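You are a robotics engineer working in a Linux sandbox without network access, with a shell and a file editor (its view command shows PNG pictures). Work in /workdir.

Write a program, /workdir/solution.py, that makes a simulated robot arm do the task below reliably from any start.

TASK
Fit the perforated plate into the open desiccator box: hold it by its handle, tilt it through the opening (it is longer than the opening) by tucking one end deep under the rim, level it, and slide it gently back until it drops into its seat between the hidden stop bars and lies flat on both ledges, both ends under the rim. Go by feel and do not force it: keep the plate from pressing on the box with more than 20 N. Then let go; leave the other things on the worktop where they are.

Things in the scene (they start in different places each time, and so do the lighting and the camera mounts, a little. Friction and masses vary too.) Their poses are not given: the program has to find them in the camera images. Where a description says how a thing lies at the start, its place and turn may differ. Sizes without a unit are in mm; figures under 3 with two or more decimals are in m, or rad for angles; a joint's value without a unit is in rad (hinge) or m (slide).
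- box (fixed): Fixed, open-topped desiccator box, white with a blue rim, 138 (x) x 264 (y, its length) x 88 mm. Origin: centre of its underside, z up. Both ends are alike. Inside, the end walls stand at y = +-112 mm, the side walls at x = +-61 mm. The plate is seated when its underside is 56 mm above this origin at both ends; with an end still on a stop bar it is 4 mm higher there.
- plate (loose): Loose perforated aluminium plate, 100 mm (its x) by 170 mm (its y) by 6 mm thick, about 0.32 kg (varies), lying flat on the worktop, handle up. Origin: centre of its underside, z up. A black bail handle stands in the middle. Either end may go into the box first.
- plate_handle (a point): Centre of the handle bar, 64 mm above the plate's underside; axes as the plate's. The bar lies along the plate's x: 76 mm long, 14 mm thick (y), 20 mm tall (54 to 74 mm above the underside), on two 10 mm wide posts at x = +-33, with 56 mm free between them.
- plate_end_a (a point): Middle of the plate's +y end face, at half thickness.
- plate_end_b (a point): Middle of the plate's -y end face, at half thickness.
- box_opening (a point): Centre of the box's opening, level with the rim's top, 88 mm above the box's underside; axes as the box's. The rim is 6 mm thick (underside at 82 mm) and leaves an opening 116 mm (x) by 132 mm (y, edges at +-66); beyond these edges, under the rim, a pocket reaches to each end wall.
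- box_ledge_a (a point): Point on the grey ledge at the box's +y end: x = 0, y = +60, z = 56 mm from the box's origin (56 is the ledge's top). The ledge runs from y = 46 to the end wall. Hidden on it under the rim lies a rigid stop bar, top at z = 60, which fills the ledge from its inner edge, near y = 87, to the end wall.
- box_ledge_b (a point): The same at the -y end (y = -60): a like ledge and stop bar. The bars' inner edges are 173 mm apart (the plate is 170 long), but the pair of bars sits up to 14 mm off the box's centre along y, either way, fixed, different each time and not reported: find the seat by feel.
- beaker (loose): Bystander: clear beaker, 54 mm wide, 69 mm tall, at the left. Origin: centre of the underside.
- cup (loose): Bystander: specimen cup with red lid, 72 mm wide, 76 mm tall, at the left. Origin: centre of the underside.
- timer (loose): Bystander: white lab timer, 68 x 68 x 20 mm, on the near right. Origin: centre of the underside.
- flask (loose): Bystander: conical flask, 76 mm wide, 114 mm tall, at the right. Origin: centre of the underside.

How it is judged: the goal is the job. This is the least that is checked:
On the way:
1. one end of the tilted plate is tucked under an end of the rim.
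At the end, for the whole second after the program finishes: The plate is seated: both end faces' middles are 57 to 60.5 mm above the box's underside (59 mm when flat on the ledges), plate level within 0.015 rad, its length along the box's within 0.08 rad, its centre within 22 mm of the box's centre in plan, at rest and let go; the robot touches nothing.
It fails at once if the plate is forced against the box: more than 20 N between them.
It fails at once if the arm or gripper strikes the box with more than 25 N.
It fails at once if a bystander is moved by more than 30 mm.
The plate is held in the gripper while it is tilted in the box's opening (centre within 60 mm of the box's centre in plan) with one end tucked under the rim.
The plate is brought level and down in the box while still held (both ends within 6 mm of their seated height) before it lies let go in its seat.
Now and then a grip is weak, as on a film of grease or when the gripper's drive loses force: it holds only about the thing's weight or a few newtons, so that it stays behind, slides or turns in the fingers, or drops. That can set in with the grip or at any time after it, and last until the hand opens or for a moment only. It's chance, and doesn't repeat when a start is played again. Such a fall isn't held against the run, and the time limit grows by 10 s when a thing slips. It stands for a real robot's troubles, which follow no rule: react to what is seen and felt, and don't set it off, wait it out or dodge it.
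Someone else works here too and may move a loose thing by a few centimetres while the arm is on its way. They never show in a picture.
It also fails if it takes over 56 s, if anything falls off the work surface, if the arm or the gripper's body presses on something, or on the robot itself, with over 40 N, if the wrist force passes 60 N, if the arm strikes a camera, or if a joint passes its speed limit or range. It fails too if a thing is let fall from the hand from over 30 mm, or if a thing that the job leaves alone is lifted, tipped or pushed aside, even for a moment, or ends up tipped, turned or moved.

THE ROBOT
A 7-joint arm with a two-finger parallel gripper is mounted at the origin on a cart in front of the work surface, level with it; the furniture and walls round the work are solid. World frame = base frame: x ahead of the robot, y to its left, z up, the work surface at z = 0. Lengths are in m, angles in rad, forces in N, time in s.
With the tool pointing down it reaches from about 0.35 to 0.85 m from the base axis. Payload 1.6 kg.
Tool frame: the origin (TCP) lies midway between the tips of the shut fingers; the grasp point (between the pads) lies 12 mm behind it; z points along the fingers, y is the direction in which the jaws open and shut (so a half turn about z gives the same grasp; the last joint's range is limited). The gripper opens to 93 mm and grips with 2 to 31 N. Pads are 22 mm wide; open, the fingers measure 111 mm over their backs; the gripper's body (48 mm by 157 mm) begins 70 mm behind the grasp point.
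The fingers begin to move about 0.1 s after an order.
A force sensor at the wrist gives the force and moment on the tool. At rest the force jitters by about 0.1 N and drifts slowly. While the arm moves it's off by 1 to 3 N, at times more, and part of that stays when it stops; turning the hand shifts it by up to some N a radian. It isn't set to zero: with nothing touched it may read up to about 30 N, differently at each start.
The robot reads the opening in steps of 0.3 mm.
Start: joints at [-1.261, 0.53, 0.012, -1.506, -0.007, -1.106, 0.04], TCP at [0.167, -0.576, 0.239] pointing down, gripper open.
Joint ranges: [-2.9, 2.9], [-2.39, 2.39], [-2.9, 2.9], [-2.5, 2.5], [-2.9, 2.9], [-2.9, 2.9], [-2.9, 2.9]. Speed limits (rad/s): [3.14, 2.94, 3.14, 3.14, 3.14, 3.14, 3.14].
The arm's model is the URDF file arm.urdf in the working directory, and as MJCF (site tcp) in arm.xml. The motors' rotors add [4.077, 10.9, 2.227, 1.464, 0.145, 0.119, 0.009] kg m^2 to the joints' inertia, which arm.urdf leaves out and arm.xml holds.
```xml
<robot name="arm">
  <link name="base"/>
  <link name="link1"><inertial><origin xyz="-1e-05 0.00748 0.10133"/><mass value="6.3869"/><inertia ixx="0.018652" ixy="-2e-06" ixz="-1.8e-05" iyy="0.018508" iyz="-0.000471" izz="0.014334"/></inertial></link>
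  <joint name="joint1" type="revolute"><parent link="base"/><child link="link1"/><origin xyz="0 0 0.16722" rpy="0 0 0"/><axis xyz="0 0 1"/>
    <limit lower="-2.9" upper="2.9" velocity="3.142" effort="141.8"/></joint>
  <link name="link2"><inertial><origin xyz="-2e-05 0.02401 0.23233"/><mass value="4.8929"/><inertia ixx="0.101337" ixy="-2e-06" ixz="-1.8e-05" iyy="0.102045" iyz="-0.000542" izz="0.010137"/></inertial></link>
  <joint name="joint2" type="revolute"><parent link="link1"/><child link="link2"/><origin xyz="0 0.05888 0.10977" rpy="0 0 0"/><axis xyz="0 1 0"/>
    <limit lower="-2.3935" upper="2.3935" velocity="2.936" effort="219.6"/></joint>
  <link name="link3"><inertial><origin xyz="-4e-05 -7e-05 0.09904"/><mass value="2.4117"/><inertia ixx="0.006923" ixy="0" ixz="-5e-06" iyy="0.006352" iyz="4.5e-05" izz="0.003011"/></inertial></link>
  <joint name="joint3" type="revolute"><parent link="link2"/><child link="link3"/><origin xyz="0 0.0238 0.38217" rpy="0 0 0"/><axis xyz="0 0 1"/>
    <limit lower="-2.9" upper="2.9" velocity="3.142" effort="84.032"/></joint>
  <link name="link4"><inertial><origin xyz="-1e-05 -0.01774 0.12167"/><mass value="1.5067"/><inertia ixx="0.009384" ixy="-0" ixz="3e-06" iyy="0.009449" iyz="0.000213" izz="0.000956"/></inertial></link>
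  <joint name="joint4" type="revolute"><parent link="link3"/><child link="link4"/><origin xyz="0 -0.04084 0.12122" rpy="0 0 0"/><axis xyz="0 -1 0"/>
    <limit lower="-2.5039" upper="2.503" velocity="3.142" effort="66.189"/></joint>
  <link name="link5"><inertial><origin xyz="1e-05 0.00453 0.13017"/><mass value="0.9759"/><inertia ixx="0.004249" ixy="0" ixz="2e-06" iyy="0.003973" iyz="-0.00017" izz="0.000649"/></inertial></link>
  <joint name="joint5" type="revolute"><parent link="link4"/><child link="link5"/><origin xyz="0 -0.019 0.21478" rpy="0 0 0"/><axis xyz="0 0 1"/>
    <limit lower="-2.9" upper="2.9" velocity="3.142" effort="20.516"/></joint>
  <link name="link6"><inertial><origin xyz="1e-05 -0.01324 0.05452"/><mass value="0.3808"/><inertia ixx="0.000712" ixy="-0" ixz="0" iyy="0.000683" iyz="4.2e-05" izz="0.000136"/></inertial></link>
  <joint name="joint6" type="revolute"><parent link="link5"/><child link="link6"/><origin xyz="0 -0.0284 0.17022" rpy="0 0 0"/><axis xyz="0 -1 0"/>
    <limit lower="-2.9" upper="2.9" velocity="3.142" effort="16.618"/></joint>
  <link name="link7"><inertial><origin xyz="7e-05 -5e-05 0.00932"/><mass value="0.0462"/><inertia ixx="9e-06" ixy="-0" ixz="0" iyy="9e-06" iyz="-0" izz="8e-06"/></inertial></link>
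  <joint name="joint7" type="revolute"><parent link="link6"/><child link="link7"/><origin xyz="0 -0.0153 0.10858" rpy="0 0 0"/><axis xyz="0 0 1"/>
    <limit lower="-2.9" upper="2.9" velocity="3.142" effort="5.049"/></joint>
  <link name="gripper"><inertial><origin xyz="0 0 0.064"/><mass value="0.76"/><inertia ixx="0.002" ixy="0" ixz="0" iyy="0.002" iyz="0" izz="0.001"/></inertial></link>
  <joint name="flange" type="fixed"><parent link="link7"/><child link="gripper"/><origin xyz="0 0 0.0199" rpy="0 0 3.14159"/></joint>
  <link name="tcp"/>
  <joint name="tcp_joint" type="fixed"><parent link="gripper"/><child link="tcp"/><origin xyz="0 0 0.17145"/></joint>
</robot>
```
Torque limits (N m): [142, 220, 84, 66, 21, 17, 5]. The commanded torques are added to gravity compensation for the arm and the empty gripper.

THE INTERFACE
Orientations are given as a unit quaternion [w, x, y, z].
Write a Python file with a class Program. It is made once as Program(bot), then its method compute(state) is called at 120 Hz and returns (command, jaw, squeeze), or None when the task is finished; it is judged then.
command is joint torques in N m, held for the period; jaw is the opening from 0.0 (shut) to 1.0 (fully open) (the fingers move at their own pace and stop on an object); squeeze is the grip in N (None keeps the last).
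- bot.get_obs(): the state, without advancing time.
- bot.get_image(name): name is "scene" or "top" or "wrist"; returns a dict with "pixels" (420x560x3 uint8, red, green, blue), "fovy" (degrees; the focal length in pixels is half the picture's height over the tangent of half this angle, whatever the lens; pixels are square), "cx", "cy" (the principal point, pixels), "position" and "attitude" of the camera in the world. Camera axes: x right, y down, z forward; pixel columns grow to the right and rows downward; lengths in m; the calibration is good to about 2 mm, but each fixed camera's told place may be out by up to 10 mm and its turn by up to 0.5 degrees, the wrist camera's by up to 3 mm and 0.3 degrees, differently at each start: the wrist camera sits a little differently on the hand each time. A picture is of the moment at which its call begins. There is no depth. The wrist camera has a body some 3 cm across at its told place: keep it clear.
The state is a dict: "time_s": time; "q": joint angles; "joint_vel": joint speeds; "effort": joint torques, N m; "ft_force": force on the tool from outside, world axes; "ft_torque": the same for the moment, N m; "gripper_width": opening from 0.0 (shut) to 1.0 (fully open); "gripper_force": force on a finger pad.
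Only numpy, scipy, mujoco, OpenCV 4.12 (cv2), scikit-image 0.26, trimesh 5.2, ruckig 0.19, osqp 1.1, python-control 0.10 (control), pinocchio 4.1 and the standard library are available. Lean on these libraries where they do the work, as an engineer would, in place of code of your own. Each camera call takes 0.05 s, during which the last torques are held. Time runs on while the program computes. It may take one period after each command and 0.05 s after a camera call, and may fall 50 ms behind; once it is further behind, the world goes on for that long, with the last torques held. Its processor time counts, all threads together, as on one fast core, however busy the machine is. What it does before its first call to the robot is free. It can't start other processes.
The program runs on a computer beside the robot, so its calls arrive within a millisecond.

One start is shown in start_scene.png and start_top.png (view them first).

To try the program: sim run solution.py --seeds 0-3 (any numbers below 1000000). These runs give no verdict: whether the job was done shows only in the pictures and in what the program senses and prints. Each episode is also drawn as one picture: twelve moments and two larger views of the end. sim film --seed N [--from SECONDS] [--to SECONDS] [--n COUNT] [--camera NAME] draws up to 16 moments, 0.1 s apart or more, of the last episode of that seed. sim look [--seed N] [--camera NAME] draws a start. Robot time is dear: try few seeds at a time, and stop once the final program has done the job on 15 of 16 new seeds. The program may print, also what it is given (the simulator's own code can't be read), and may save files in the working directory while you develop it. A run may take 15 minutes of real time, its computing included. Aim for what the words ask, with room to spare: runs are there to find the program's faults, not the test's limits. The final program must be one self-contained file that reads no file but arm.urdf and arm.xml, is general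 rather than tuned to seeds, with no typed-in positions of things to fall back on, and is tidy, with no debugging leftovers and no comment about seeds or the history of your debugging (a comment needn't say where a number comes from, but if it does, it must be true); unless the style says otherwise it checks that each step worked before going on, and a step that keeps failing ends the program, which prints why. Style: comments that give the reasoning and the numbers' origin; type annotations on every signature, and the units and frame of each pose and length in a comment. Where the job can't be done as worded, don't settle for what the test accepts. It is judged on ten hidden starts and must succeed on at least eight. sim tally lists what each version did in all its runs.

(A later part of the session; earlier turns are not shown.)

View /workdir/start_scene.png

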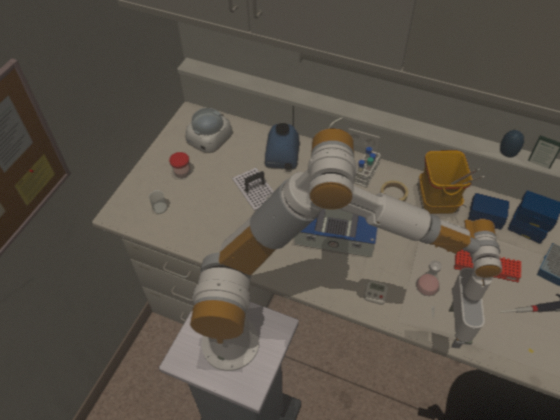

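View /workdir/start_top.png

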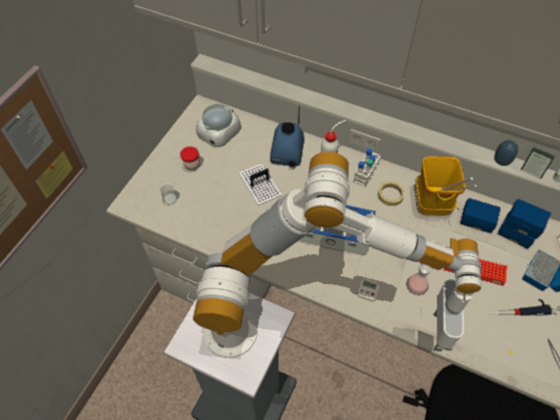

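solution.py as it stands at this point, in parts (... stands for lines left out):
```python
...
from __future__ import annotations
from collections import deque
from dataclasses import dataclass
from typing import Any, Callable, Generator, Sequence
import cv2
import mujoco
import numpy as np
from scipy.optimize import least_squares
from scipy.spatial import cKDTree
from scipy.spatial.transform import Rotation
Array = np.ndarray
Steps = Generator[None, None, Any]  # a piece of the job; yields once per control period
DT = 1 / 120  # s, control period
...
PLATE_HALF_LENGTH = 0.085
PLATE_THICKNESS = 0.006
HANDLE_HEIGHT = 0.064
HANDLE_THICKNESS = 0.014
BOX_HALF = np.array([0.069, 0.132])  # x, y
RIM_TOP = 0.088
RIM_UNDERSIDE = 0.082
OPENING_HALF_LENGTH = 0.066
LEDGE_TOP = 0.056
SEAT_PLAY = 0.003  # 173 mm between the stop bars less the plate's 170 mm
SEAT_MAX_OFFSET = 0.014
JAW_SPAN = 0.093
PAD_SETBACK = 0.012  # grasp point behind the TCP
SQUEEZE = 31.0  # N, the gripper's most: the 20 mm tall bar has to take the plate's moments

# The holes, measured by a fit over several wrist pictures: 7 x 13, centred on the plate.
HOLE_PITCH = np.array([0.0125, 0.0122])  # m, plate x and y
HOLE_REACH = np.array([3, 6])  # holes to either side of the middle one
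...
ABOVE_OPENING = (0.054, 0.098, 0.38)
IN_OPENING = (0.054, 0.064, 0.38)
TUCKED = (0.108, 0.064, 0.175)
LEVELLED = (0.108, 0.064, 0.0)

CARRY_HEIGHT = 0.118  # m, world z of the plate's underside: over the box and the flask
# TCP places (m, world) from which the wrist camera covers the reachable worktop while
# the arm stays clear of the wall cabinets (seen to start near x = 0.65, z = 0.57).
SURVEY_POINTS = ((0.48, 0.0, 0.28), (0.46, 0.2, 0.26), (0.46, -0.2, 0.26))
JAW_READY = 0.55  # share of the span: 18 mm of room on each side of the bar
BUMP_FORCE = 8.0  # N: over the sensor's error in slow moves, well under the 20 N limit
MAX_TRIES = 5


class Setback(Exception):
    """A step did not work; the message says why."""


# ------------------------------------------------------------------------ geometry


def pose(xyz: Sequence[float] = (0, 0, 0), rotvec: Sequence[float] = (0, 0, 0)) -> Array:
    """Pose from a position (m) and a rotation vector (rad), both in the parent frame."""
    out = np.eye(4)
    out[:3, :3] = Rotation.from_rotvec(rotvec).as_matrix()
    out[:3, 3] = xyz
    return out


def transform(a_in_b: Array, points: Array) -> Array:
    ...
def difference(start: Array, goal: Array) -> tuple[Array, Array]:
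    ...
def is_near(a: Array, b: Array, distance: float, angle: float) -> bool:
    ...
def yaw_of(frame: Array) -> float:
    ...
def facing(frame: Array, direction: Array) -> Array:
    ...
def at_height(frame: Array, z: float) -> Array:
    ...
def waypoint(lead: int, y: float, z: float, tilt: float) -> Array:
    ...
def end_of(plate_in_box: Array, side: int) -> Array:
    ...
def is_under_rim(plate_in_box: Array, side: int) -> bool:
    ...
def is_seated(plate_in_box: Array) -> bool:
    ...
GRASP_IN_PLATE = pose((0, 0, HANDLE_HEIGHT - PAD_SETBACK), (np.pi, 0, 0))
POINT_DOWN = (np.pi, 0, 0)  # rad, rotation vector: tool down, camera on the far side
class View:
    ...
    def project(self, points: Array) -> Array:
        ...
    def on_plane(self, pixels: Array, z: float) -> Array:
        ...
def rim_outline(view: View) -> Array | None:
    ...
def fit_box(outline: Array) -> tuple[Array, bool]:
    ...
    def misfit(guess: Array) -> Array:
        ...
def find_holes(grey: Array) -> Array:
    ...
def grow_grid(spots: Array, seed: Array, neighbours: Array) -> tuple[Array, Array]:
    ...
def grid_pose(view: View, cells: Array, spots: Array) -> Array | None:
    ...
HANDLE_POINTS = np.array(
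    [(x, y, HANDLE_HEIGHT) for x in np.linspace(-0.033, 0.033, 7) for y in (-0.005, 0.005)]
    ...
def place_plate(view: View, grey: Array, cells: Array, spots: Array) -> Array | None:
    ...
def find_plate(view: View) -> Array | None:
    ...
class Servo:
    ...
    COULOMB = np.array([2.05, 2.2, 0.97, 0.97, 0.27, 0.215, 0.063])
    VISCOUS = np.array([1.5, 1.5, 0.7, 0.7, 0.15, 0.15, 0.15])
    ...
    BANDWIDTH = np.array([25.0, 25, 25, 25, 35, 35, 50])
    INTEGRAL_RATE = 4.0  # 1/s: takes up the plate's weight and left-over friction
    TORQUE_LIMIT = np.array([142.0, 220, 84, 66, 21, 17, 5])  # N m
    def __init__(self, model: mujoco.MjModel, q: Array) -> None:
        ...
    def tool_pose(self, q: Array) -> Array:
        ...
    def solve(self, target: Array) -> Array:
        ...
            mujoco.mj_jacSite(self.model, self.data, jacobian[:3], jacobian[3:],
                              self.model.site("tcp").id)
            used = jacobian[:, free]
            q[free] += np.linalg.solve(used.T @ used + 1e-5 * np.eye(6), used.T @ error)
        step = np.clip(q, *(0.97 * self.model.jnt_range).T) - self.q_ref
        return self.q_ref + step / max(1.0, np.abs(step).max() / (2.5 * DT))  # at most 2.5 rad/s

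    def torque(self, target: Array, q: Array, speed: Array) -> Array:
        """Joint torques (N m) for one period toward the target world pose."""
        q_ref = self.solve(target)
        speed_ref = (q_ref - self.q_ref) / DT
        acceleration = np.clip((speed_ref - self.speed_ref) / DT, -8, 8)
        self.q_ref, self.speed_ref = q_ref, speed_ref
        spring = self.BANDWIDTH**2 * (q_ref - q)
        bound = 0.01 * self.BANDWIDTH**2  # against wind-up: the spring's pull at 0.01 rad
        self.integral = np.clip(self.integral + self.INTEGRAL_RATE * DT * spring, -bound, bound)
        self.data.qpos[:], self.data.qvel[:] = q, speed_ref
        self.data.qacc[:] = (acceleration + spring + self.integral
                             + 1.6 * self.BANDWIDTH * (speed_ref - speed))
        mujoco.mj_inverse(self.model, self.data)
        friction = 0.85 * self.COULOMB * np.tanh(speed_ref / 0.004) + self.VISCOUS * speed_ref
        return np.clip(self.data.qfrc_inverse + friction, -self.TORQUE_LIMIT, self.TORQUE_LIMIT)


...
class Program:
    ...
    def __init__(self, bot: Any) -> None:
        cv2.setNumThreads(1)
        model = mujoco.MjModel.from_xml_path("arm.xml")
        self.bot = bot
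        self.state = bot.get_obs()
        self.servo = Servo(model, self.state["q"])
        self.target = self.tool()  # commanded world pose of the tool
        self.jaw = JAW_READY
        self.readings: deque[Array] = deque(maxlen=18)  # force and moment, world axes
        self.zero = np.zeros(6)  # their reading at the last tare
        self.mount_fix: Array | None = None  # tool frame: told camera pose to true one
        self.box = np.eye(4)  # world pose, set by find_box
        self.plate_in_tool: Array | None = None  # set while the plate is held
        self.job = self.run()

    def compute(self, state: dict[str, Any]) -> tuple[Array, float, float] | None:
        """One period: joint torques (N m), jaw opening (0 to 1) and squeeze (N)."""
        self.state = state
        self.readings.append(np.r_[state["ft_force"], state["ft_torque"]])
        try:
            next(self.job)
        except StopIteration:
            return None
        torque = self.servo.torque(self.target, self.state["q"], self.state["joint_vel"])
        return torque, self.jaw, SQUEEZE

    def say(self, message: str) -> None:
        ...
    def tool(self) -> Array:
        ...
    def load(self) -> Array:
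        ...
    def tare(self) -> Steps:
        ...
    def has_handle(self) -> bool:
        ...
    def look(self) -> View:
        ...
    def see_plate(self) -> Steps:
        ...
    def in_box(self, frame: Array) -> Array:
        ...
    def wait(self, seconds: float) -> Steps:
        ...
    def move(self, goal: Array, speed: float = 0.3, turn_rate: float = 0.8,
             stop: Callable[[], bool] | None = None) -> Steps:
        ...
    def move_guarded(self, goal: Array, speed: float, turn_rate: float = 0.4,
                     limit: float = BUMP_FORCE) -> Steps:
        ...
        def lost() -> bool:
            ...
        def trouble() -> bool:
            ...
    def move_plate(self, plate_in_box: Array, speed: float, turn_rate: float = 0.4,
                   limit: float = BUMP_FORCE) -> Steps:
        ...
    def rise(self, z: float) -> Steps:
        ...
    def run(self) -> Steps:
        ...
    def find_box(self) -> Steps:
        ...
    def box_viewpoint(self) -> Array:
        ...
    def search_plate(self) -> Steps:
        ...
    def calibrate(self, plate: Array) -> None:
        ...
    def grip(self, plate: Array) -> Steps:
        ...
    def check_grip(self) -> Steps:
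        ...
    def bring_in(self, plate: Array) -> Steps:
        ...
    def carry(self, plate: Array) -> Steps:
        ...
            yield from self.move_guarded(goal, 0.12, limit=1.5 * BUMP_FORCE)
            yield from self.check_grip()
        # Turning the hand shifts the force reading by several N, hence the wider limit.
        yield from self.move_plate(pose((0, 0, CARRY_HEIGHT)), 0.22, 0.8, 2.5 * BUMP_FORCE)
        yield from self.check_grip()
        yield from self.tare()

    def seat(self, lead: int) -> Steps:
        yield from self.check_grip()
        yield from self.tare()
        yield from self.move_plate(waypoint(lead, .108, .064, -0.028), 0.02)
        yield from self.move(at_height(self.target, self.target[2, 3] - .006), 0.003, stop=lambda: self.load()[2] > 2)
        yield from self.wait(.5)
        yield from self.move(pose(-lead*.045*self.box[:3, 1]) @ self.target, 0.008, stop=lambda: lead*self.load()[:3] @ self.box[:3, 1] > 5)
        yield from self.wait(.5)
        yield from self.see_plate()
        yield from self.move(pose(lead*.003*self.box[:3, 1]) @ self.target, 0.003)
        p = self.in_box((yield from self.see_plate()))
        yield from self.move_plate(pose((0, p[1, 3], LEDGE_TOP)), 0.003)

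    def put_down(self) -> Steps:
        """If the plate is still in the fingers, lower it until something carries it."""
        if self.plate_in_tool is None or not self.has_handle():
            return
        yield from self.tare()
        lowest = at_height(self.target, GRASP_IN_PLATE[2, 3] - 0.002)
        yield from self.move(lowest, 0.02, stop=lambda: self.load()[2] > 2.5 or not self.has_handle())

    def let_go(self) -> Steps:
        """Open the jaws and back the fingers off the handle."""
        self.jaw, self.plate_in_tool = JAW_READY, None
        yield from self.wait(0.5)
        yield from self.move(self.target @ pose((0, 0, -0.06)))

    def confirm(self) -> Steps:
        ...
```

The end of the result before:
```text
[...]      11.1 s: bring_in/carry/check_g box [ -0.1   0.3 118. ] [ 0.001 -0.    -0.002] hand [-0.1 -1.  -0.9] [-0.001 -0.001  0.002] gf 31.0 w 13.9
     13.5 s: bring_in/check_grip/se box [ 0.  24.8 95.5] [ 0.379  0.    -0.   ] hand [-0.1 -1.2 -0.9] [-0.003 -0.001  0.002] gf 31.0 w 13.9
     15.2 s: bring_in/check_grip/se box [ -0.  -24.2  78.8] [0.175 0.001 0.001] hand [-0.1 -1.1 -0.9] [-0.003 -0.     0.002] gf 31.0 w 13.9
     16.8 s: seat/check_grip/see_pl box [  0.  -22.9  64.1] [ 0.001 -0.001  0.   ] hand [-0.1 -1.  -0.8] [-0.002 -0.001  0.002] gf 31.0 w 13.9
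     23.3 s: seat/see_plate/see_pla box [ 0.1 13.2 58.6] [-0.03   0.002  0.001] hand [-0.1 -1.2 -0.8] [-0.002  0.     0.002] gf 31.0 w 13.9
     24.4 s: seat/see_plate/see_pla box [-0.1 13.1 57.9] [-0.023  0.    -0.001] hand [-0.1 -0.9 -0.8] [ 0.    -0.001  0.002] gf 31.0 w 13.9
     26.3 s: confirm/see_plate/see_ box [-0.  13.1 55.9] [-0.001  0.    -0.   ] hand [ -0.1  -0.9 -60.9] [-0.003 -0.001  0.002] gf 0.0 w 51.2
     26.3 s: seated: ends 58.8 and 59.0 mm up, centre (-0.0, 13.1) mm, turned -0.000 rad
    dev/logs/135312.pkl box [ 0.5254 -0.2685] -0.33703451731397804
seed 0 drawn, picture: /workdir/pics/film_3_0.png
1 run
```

```bash
cd /workdir; cat > dev/pl.py <<'E'
import pickle,sys,numpy as np,cv2,matplotlib;matplotlib.use('Agg');import matplotlib.pyplot as plt
L,V,box=pickle.load(open(f'dev/logs/{sys.argv[1]}.pkl','rb'));t0,t1=map(float,sys.argv[2:4])
L=[l for l in L if t0<=l['time_s']<=t1]
A=lambda k:np.array([l[k] for l in L]);t=A('time_s');B=np.linalg.inv(box);T=B@A('tool');G=B@A('target')
f,a=plt.subplots(4,2,figsize=(18,12),sharex=True);a=a.ravel()
a[0].plot(t,A('load')[:,:3]@box[:3,:3]);a[0].set_title('F');a[2].plot(t,A('load')[:,3:]@box[:3,:3]);a[2].set_title('M')
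a[1].plot(t,(T-G)[:,:3,3]*1e3);a[1].set_title('err')
for k,(i,j,n) in zip((3,5,7),((1,3,'y'),(2,3,'z'),(2,1,'-pitch'))):a[k].plot(t,T[:,i,j]*1e3,t,G[:,i,j]*1e3);a[k].set_title(n)
a[4].plot(t,A('gripper_force'),t,A('gripper_width')*93);a[6].plot(t,A('q'))
for x in a:x.grid()
plt.tight_layout();plt.savefig('dev/p.png',dpi=85)
I=[cv2.putText(v[1][...,::-1].copy(),'%.1f'%v[0],(5,400),0,1,(0,255,0),2) for v in V if t0<=v[0]<=t1][-9:]
I+=[np.zeros((420,560,3),np.uint8)]*(-len(I)%3)
if I:cv2.imwrite('dev/m.png',np.vstack([np.hstack(I[i:i+3]) for i in range(0,len(I),3)]))
E
python dev/pl.py 135312 15 27
```

View /workdir/dev/p.png

View /workdir/dev/m.png

View /workdir/pics/film_3_0.png

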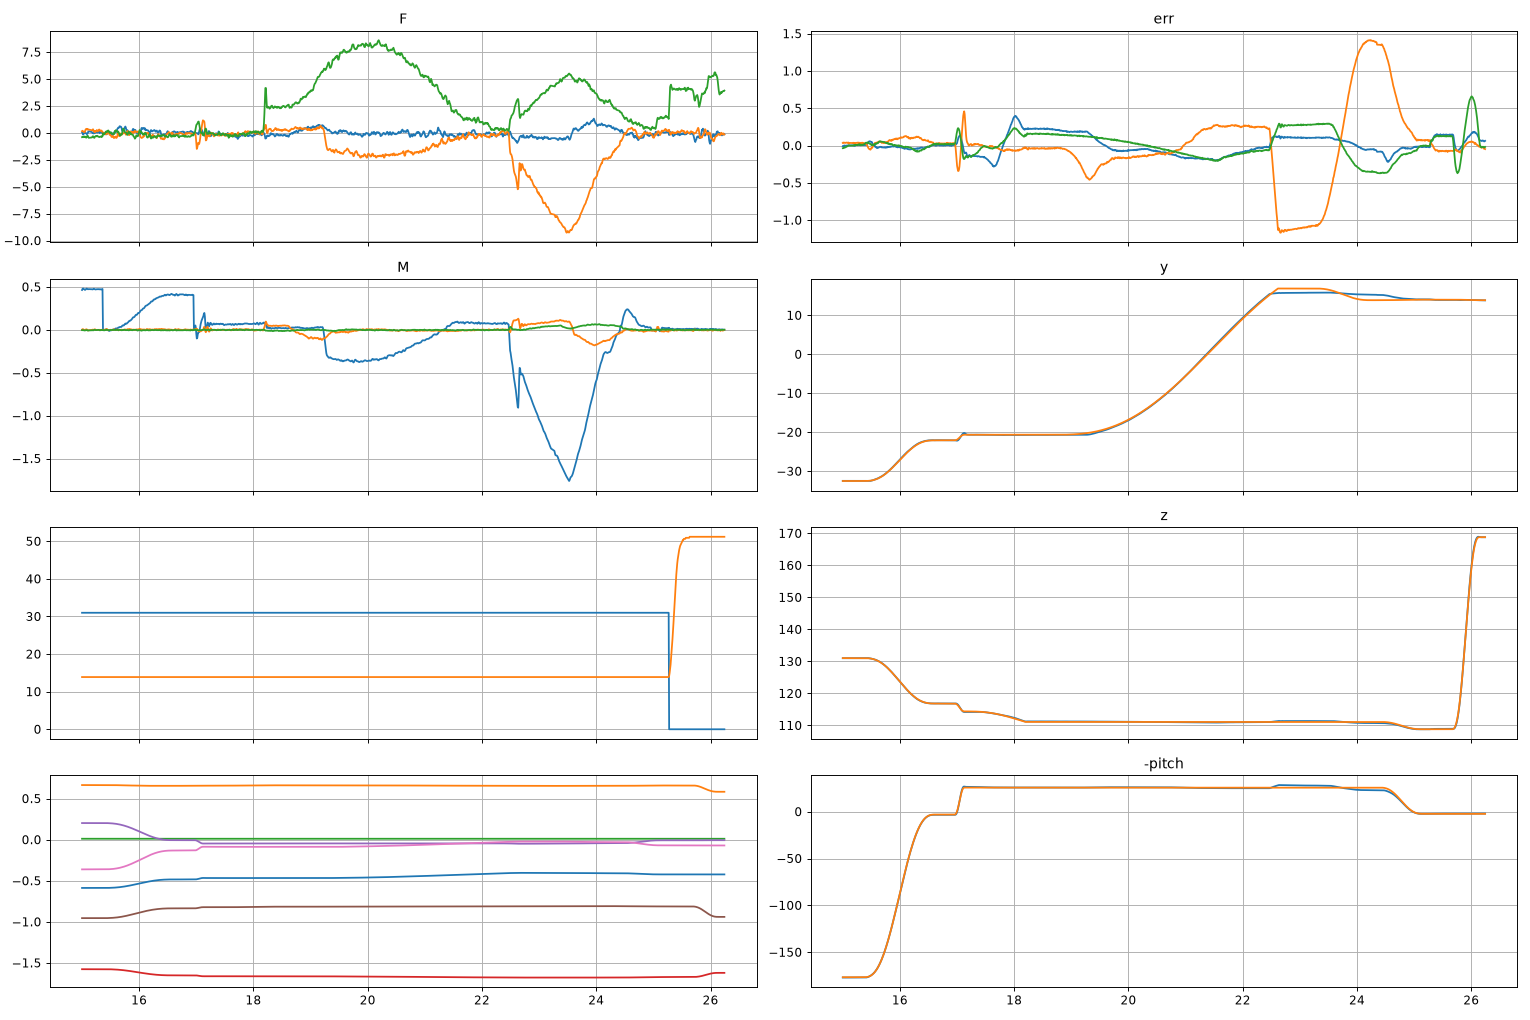

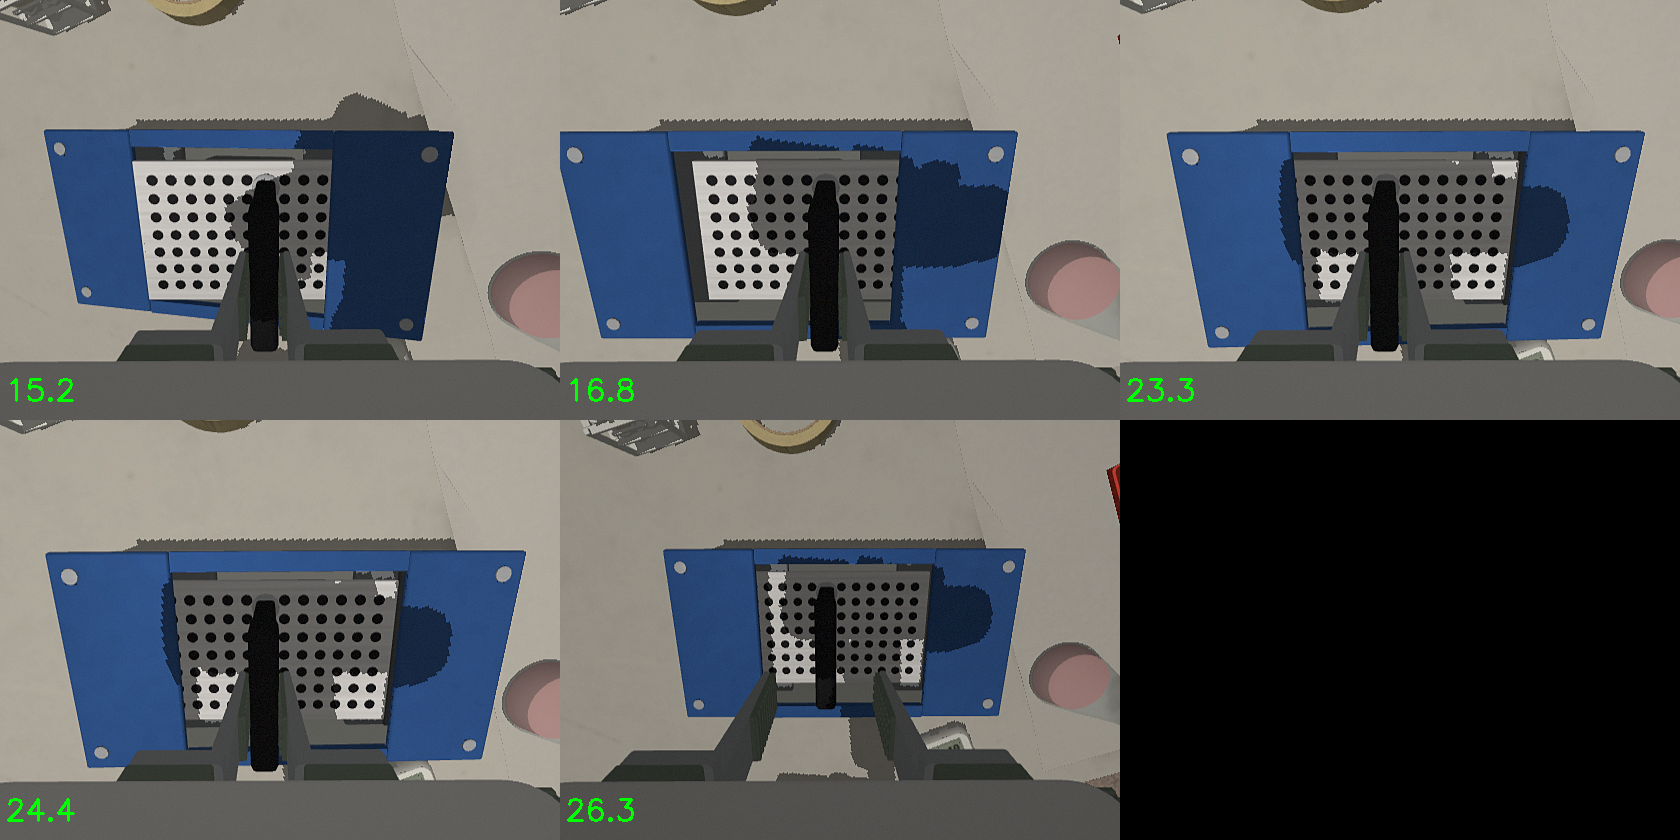

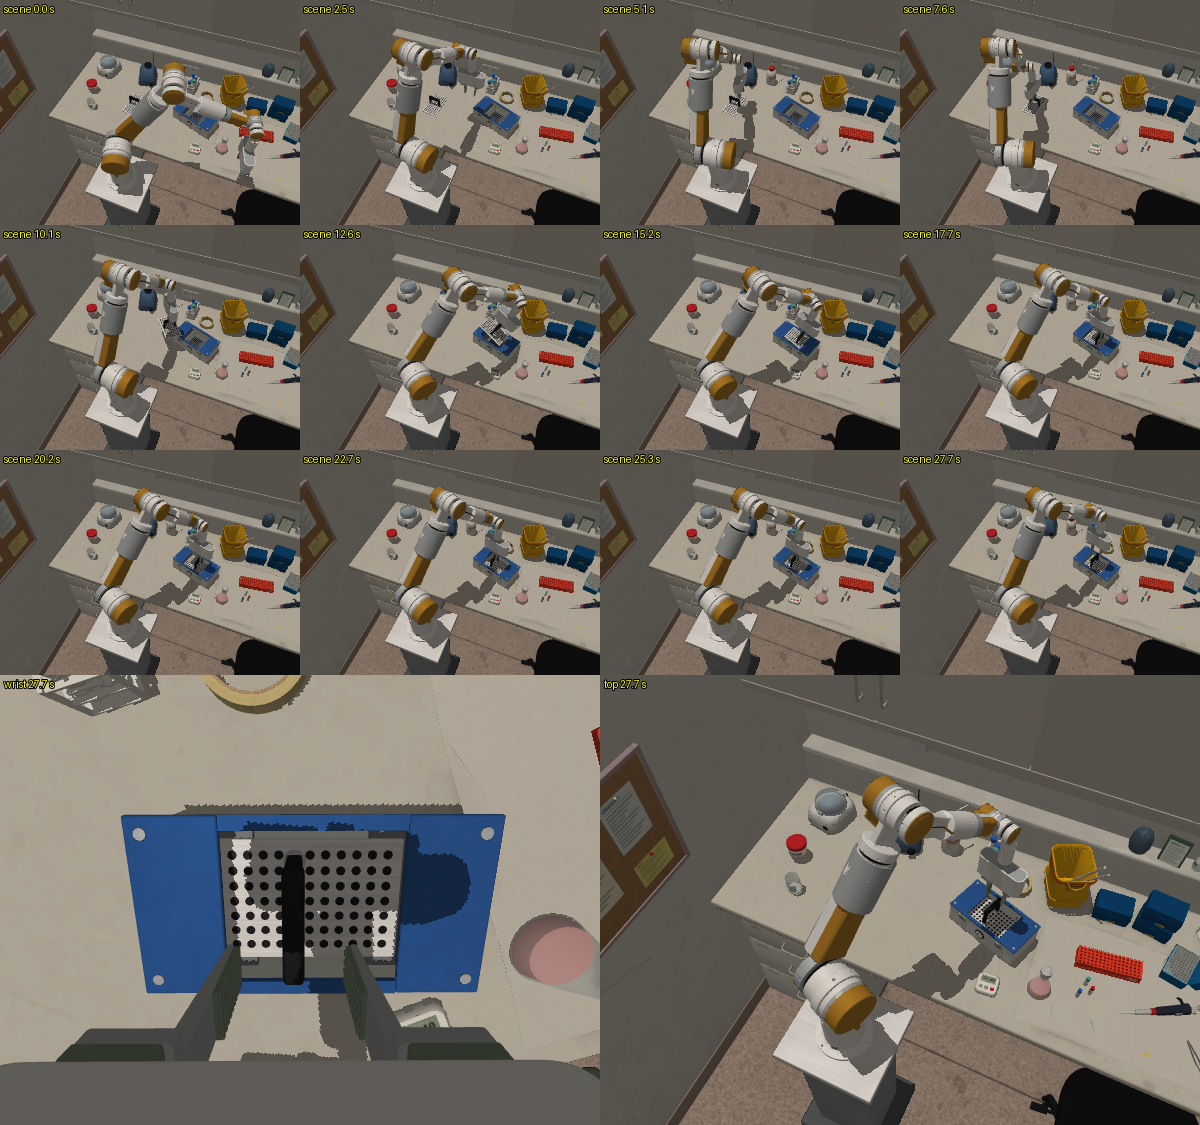

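```bash
cd /workdir; python - <<'E'
s=open('solution.py').read()
a=s.index("    def seat(self");b=s.index("    def put_down")
s=s[:a]+'''    def feel(self, slide: float) -> Steps:
        """One period of resting the plate lightly on what is under it.

        Height and pitch give way (admittance) until PRESS is shared by both ends, while
        the plate slides along the box's y at `slide` (m/s). Returns the force on the
        plate (N, box axes) and the pitching moment about its centre (N m).
        """
        if not self.has_handle():
            raise Setback("the plate slipped out of the fingers")
        axes, load = self.box[:3, :3], self.load()
        if np.linalg.norm(load[:3]) > JAM_FORCE:
            raise Setback("the plate jammed")
        centre = (self.target @ self.plate_in_tool)[:3, 3]  # m, world
        lever = transform(self.target, SENSOR_IN_TOOL) - centre
        force, moment = load[:3] @ axes, (load[3:] + np.cross(lever, load[:3])) @ axes[:, 0]
        wanted = (slide, LIFT_GAIN * (force[2] - PRESS), np.clip(PITCH_GAIN * moment, -0.04, 0.04))
        self.glide += SMOOTH * (np.array(wanted) - self.glide)
        along, up, pitch = DT * self.glide
        step = pose(centre + axes @ (0, along, up), pitch * axes[:, 0]) @ pose(-centre)
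        self.target = step @ self.target
        yield
        return force, moment

    def held_in_box(self, tool: Array) -> Array:
        """Pose of the held plate in the box frame for a world pose of the tool."""
        return self.in_box(tool @ self.plate_in_tool)

    def seat(self, lead: int) -> Steps:
        """Lay the levelled plate on stop bar and ledge and slide it back until it drops in."""
        yield from self.check_grip()
        low = at_height(self.held_in_box(self.target), BAR_TOP + 0.0015)
        yield from self.move_plate(low, 0.006)
        yield from self.tare()
        self.touching, self.glide = True, np.zeros(3)
        for _ in range(round(3.0 / DT)):
            force, _ = yield from self.feel(0.0)
            if force[2] > PRESS / 2:
                break
        else:
            raise Setback("nothing was felt under the plate")
        # The trailing end has at least 8 mm to go to its stop bar, and must be well
        # below the bar's top by then, or it would ride over it.
        for _ in range(round(3.0 / DT)):
            yield from self.feel(0.0)
            if end_of(self.held_in_box(self.tool()), -lead)[2] < BAR_TOP + 0.001:
                break
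        else:
            raise Setback("the trailing end did not come down to its ledge")
        # When it meets that bar, the lead end has just left its own.
        for _ in range(round(6.0 / DT)):
            force, _ = yield from self.feel(-lead * SLIDE_SPEED)
            y = self.held_in_box(self.tool())[1, 3]  # m, box frame
            if lead * force[1] > STOP_FORCE or -lead * y > SEAT_MAX_OFFSET + 2 * SEAT_PLAY:
                break
        if lead * force[1] <= STOP_FORCE:
            raise Setback("the stop bar was not felt")
        middle = y + lead * SEAT_PLAY / 2
        for _ in range(round(3.0 / DT)):
            to_go = middle - self.held_in_box(self.target)[1, 3]
            force, moment = yield from self.feel(np.clip(6.0 * to_go, -SLIDE_SPEED, SLIDE_SPEED))
            both_ends = force[2] > PRESS / 2 and abs(moment) < force[2] * PLATE_HALF_LENGTH / 2
            if both_ends and is_seated(self.held_in_box(self.tool())):
                break
        if not is_seated(self.in_box((yield from self.see_plate()))):
            raise Setback("the plate did not drop into its seat")

'''+s[b:]
s=s.replace("LEDGE_TOP = 0.056\n","LEDGE_TOP = 0.056\nBAR_TOP = 0.060\n")
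s=s.replace("MAX_TRIES = 5\n",'''MAX_TRIES = 5

# Going by feel.
SENSOR_IN_TOOL = np.array([0, 0, -0.17145])  # m: the flange, about which moments were found to read
PRESS = 3.5  # N on the ledges: about the plate's own weight
STOP_FORCE = 4.5  # N along the box: more than PRESS can drag even at a friction of 1
JAM_FORCE = 14.0  # N: give up well short of the 20 N limit
SLIDE_SPEED = 0.010  # m/s
LIFT_GAIN = 0.0007  # m/s per N
PITCH_GAIN = 0.1  # rad/s per N m
SMOOTH = 0.3
''')
s=s.replace('''q: Array, speed: Array) -> Array:
        """Joint torques''','''q: Array, speed: Array, touching: bool) -> Array:
        """Joint torques''')
s=s.replace('''        bound = 0.01 * self.BANDWIDTH**2  # against wind-up: the spring's pull at 0.01 rad
        self.integral = np.clip(self.integral + self.INTEGRAL_RATE * DT * spring, -bound, bound)
''','''        if not touching:  # against the rigid box the integral would only build up force
            bound = 0.01 * self.BANDWIDTH**2  # the spring's pull at 0.01 rad
            self.integral = np.clip(self.integral + self.INTEGRAL_RATE * DT * spring, -bound, bound)
''')
s=s.replace('''self.servo.torque(self.target, self.state["q"], self.state["joint_vel"])''','''self.servo.torque(self.target, self.state["q"], self.state["joint_vel"],
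                                   self.touching)''')
s=s.replace('''        self.job = self.run()
''','''        self.touching = False  # the held plate rests on something
        self.glide = np.zeros(3)  # by feel: speed along the box, up (m/s) and in pitch (rad/s)
        self.job = self.run()
''')
s=s.replace('''        yield from self.wait(0.5)
        yield from self.move(self.target @''','''        yield from self.wait(0.4)
        self.touching = False
        yield from self.move(self.target @''')
open('solution.py','w').write(s)
E
cat > dev/mock.py <<'E'
import sys;sys.path.insert(0,'.')
import numpy as np,mujoco,solution as S,matplotlib;matplotlib.use('Agg');import matplotlib.pyplot as plt
def trial(seed,ax=None):
    r=np.random.default_rng(seed);x=open('arm.xml').read();off=r.uniform(-.014,.014);mu=r.uniform(.2,.7);yaw=r.uniform(-.45,.45);bx,by=r.uniform(.42,.58),r.uniform(-.3,.3)
    x=x.replace('<worldbody>',f'<option timestep="{1/960}" integrator="implicitfast" cone="elliptic" gravity="0 0 0" noslip_iterations="3"/><default><geom solref="0.005 1" friction="{mu}"/></default><worldbody><body pos="{bx} {by} 0" euler="0 0 {yaw}">'+''.join(f'<geom type="box" size=".06 .04 .028" pos="0 {s*.086} .028"/><geom type="box" size=".06 .03 .03" pos="0 {off+s*.1165} .03"/>' for s in(1,-1))+'</body>')
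    x=x.replace('<site name="tcp" pos="0 0 0.17145"/>','<site name="tcp" pos="0 0 0.17145"/><body name="p" pos="0 0 .22045"><joint type="slide" axis="0 0 1" stiffness="60000" damping="100"/><joint type="slide" axis="0 1 0" stiffness="60000" damping="100"/><joint axis="1 0 0" pos="0 0 -.06" stiffness="200" damping=".5"/><geom type="box" size=".05 .085 .003" mass=".32"/></body>')
    m=mujoco.MjModel.from_xml_string(x);d=mujoco.MjData(m);m.dof_frictionloss[:7]=S.Servo.COULOMB*r.uniform(.75,1.3,7);m.dof_damping[:7]=S.Servo.VISCOUS
    hs=r.uniform(0,.02)
    class B:
        def get_obs(s):
            mujoco.mj_rnePostConstraint(m,d);b=m.body('p').id;w=d.cfrc_ext[b];c=d.subtree_com[m.body_rootid[b]];s.F=w[3:].copy()
            return dict(time_s=d.time,q=d.qpos[:7].copy(),joint_vel=d.qvel[:7]+r.normal(0,5e-4,7),ft_force=w[3:]+r.normal(0,.25,3),ft_torque=w[:3]+np.cross(c-d.body('gripper').xpos-[0,0,hs],w[3:])+r.normal(0,.005,3),gripper_width=.15,gripper_force=31)
    d.qpos[:7]=[0,.5,0,-1.8,0,-.8,0];b=B();P=S.Program(b);P.box=S.pose((bx,by,0),(0,0,yaw));lead=r.choice([1,-1]);P.plate_in_tool=np.linalg.inv(S.GRASP_IN_PLATE)
    P.target=P.box@S.waypoint(lead,*S.LEVELLED)@S.GRASP_IN_PLATE
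    for i in range(200):P.servo.q_ref=P.servo.solve(P.target)
    d.qpos[:7]=P.servo.q_ref;mujoco.mj_forward(m,d)
    def see():
        yield from P.wait(.1);return P.tool()@P.plate_in_tool
    P.see_plate=see;P.job=P.seat(lead);L=[];res='ok'
    try:
        while (c:=P.compute(b.get_obs())) is not None:
            d.qfrc_applied[:7]=c[0];mujoco.mj_step(m,d,8);p=P.held_in_box(P.tool());L.append([d.time,*(b.F@P.box[:3,:3])[1:],S.end_of(p,1)[2]*1e3-59,S.end_of(p,-1)[2]*1e3-59])
    except S.Setback as e:res=str(e)
    L=np.array(L)
    if ax is not None:ax.plot(L[:,0],L[:,1:]);ax.set_title(f'mu {mu:.2f}')
    return res,round(d.time,1),round(np.hypot(L[:,1],L[:,2]).max(),1),L[-1,3:].round(1),round((p[1,3]-off)*1e3,1)
for a in sys.argv[1:]:k,v=a.split('=');setattr(S,k,float(v))
f,a=plt.subplots(4,3,figsize=(18,12))
for i,ax in enumerate(a.ravel()):print(*trial(i,ax))
plt.tight_layout();plt.savefig('dev/p.png',dpi=85)
E
python dev/mock.py
```

View /workdir/dev/p.png

```text
ok 5.8 5.6 [-0. -0.] -0.2
ok 6.4 6.2 [ 0.  -0.1] -0.4
ok 6.4 6.8 [ 1.5 -0.1] -0.2
ok 7.6 6.8 [-0.  -0.1] -0.5
ok 7.3 6.6 [-0.1  0.7] 0.1
ok 4.6 6.7 [ 1.6 -0.1] -0.6
ok 5.9 6.1 [ 0. -0.] -0.6
ok 6.6 7.0 [-0.1  0. ] 0.3
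ok 6.1 6.6 [ 1.8 -0.1] -0.5
ok 7.5 6.9 [-0.1 -0. ] 0.3
ok 7.5 7.2 [-0.1  0.1] -0.1
ok 4.9 6.5 [-0. -0.] 0.3
```

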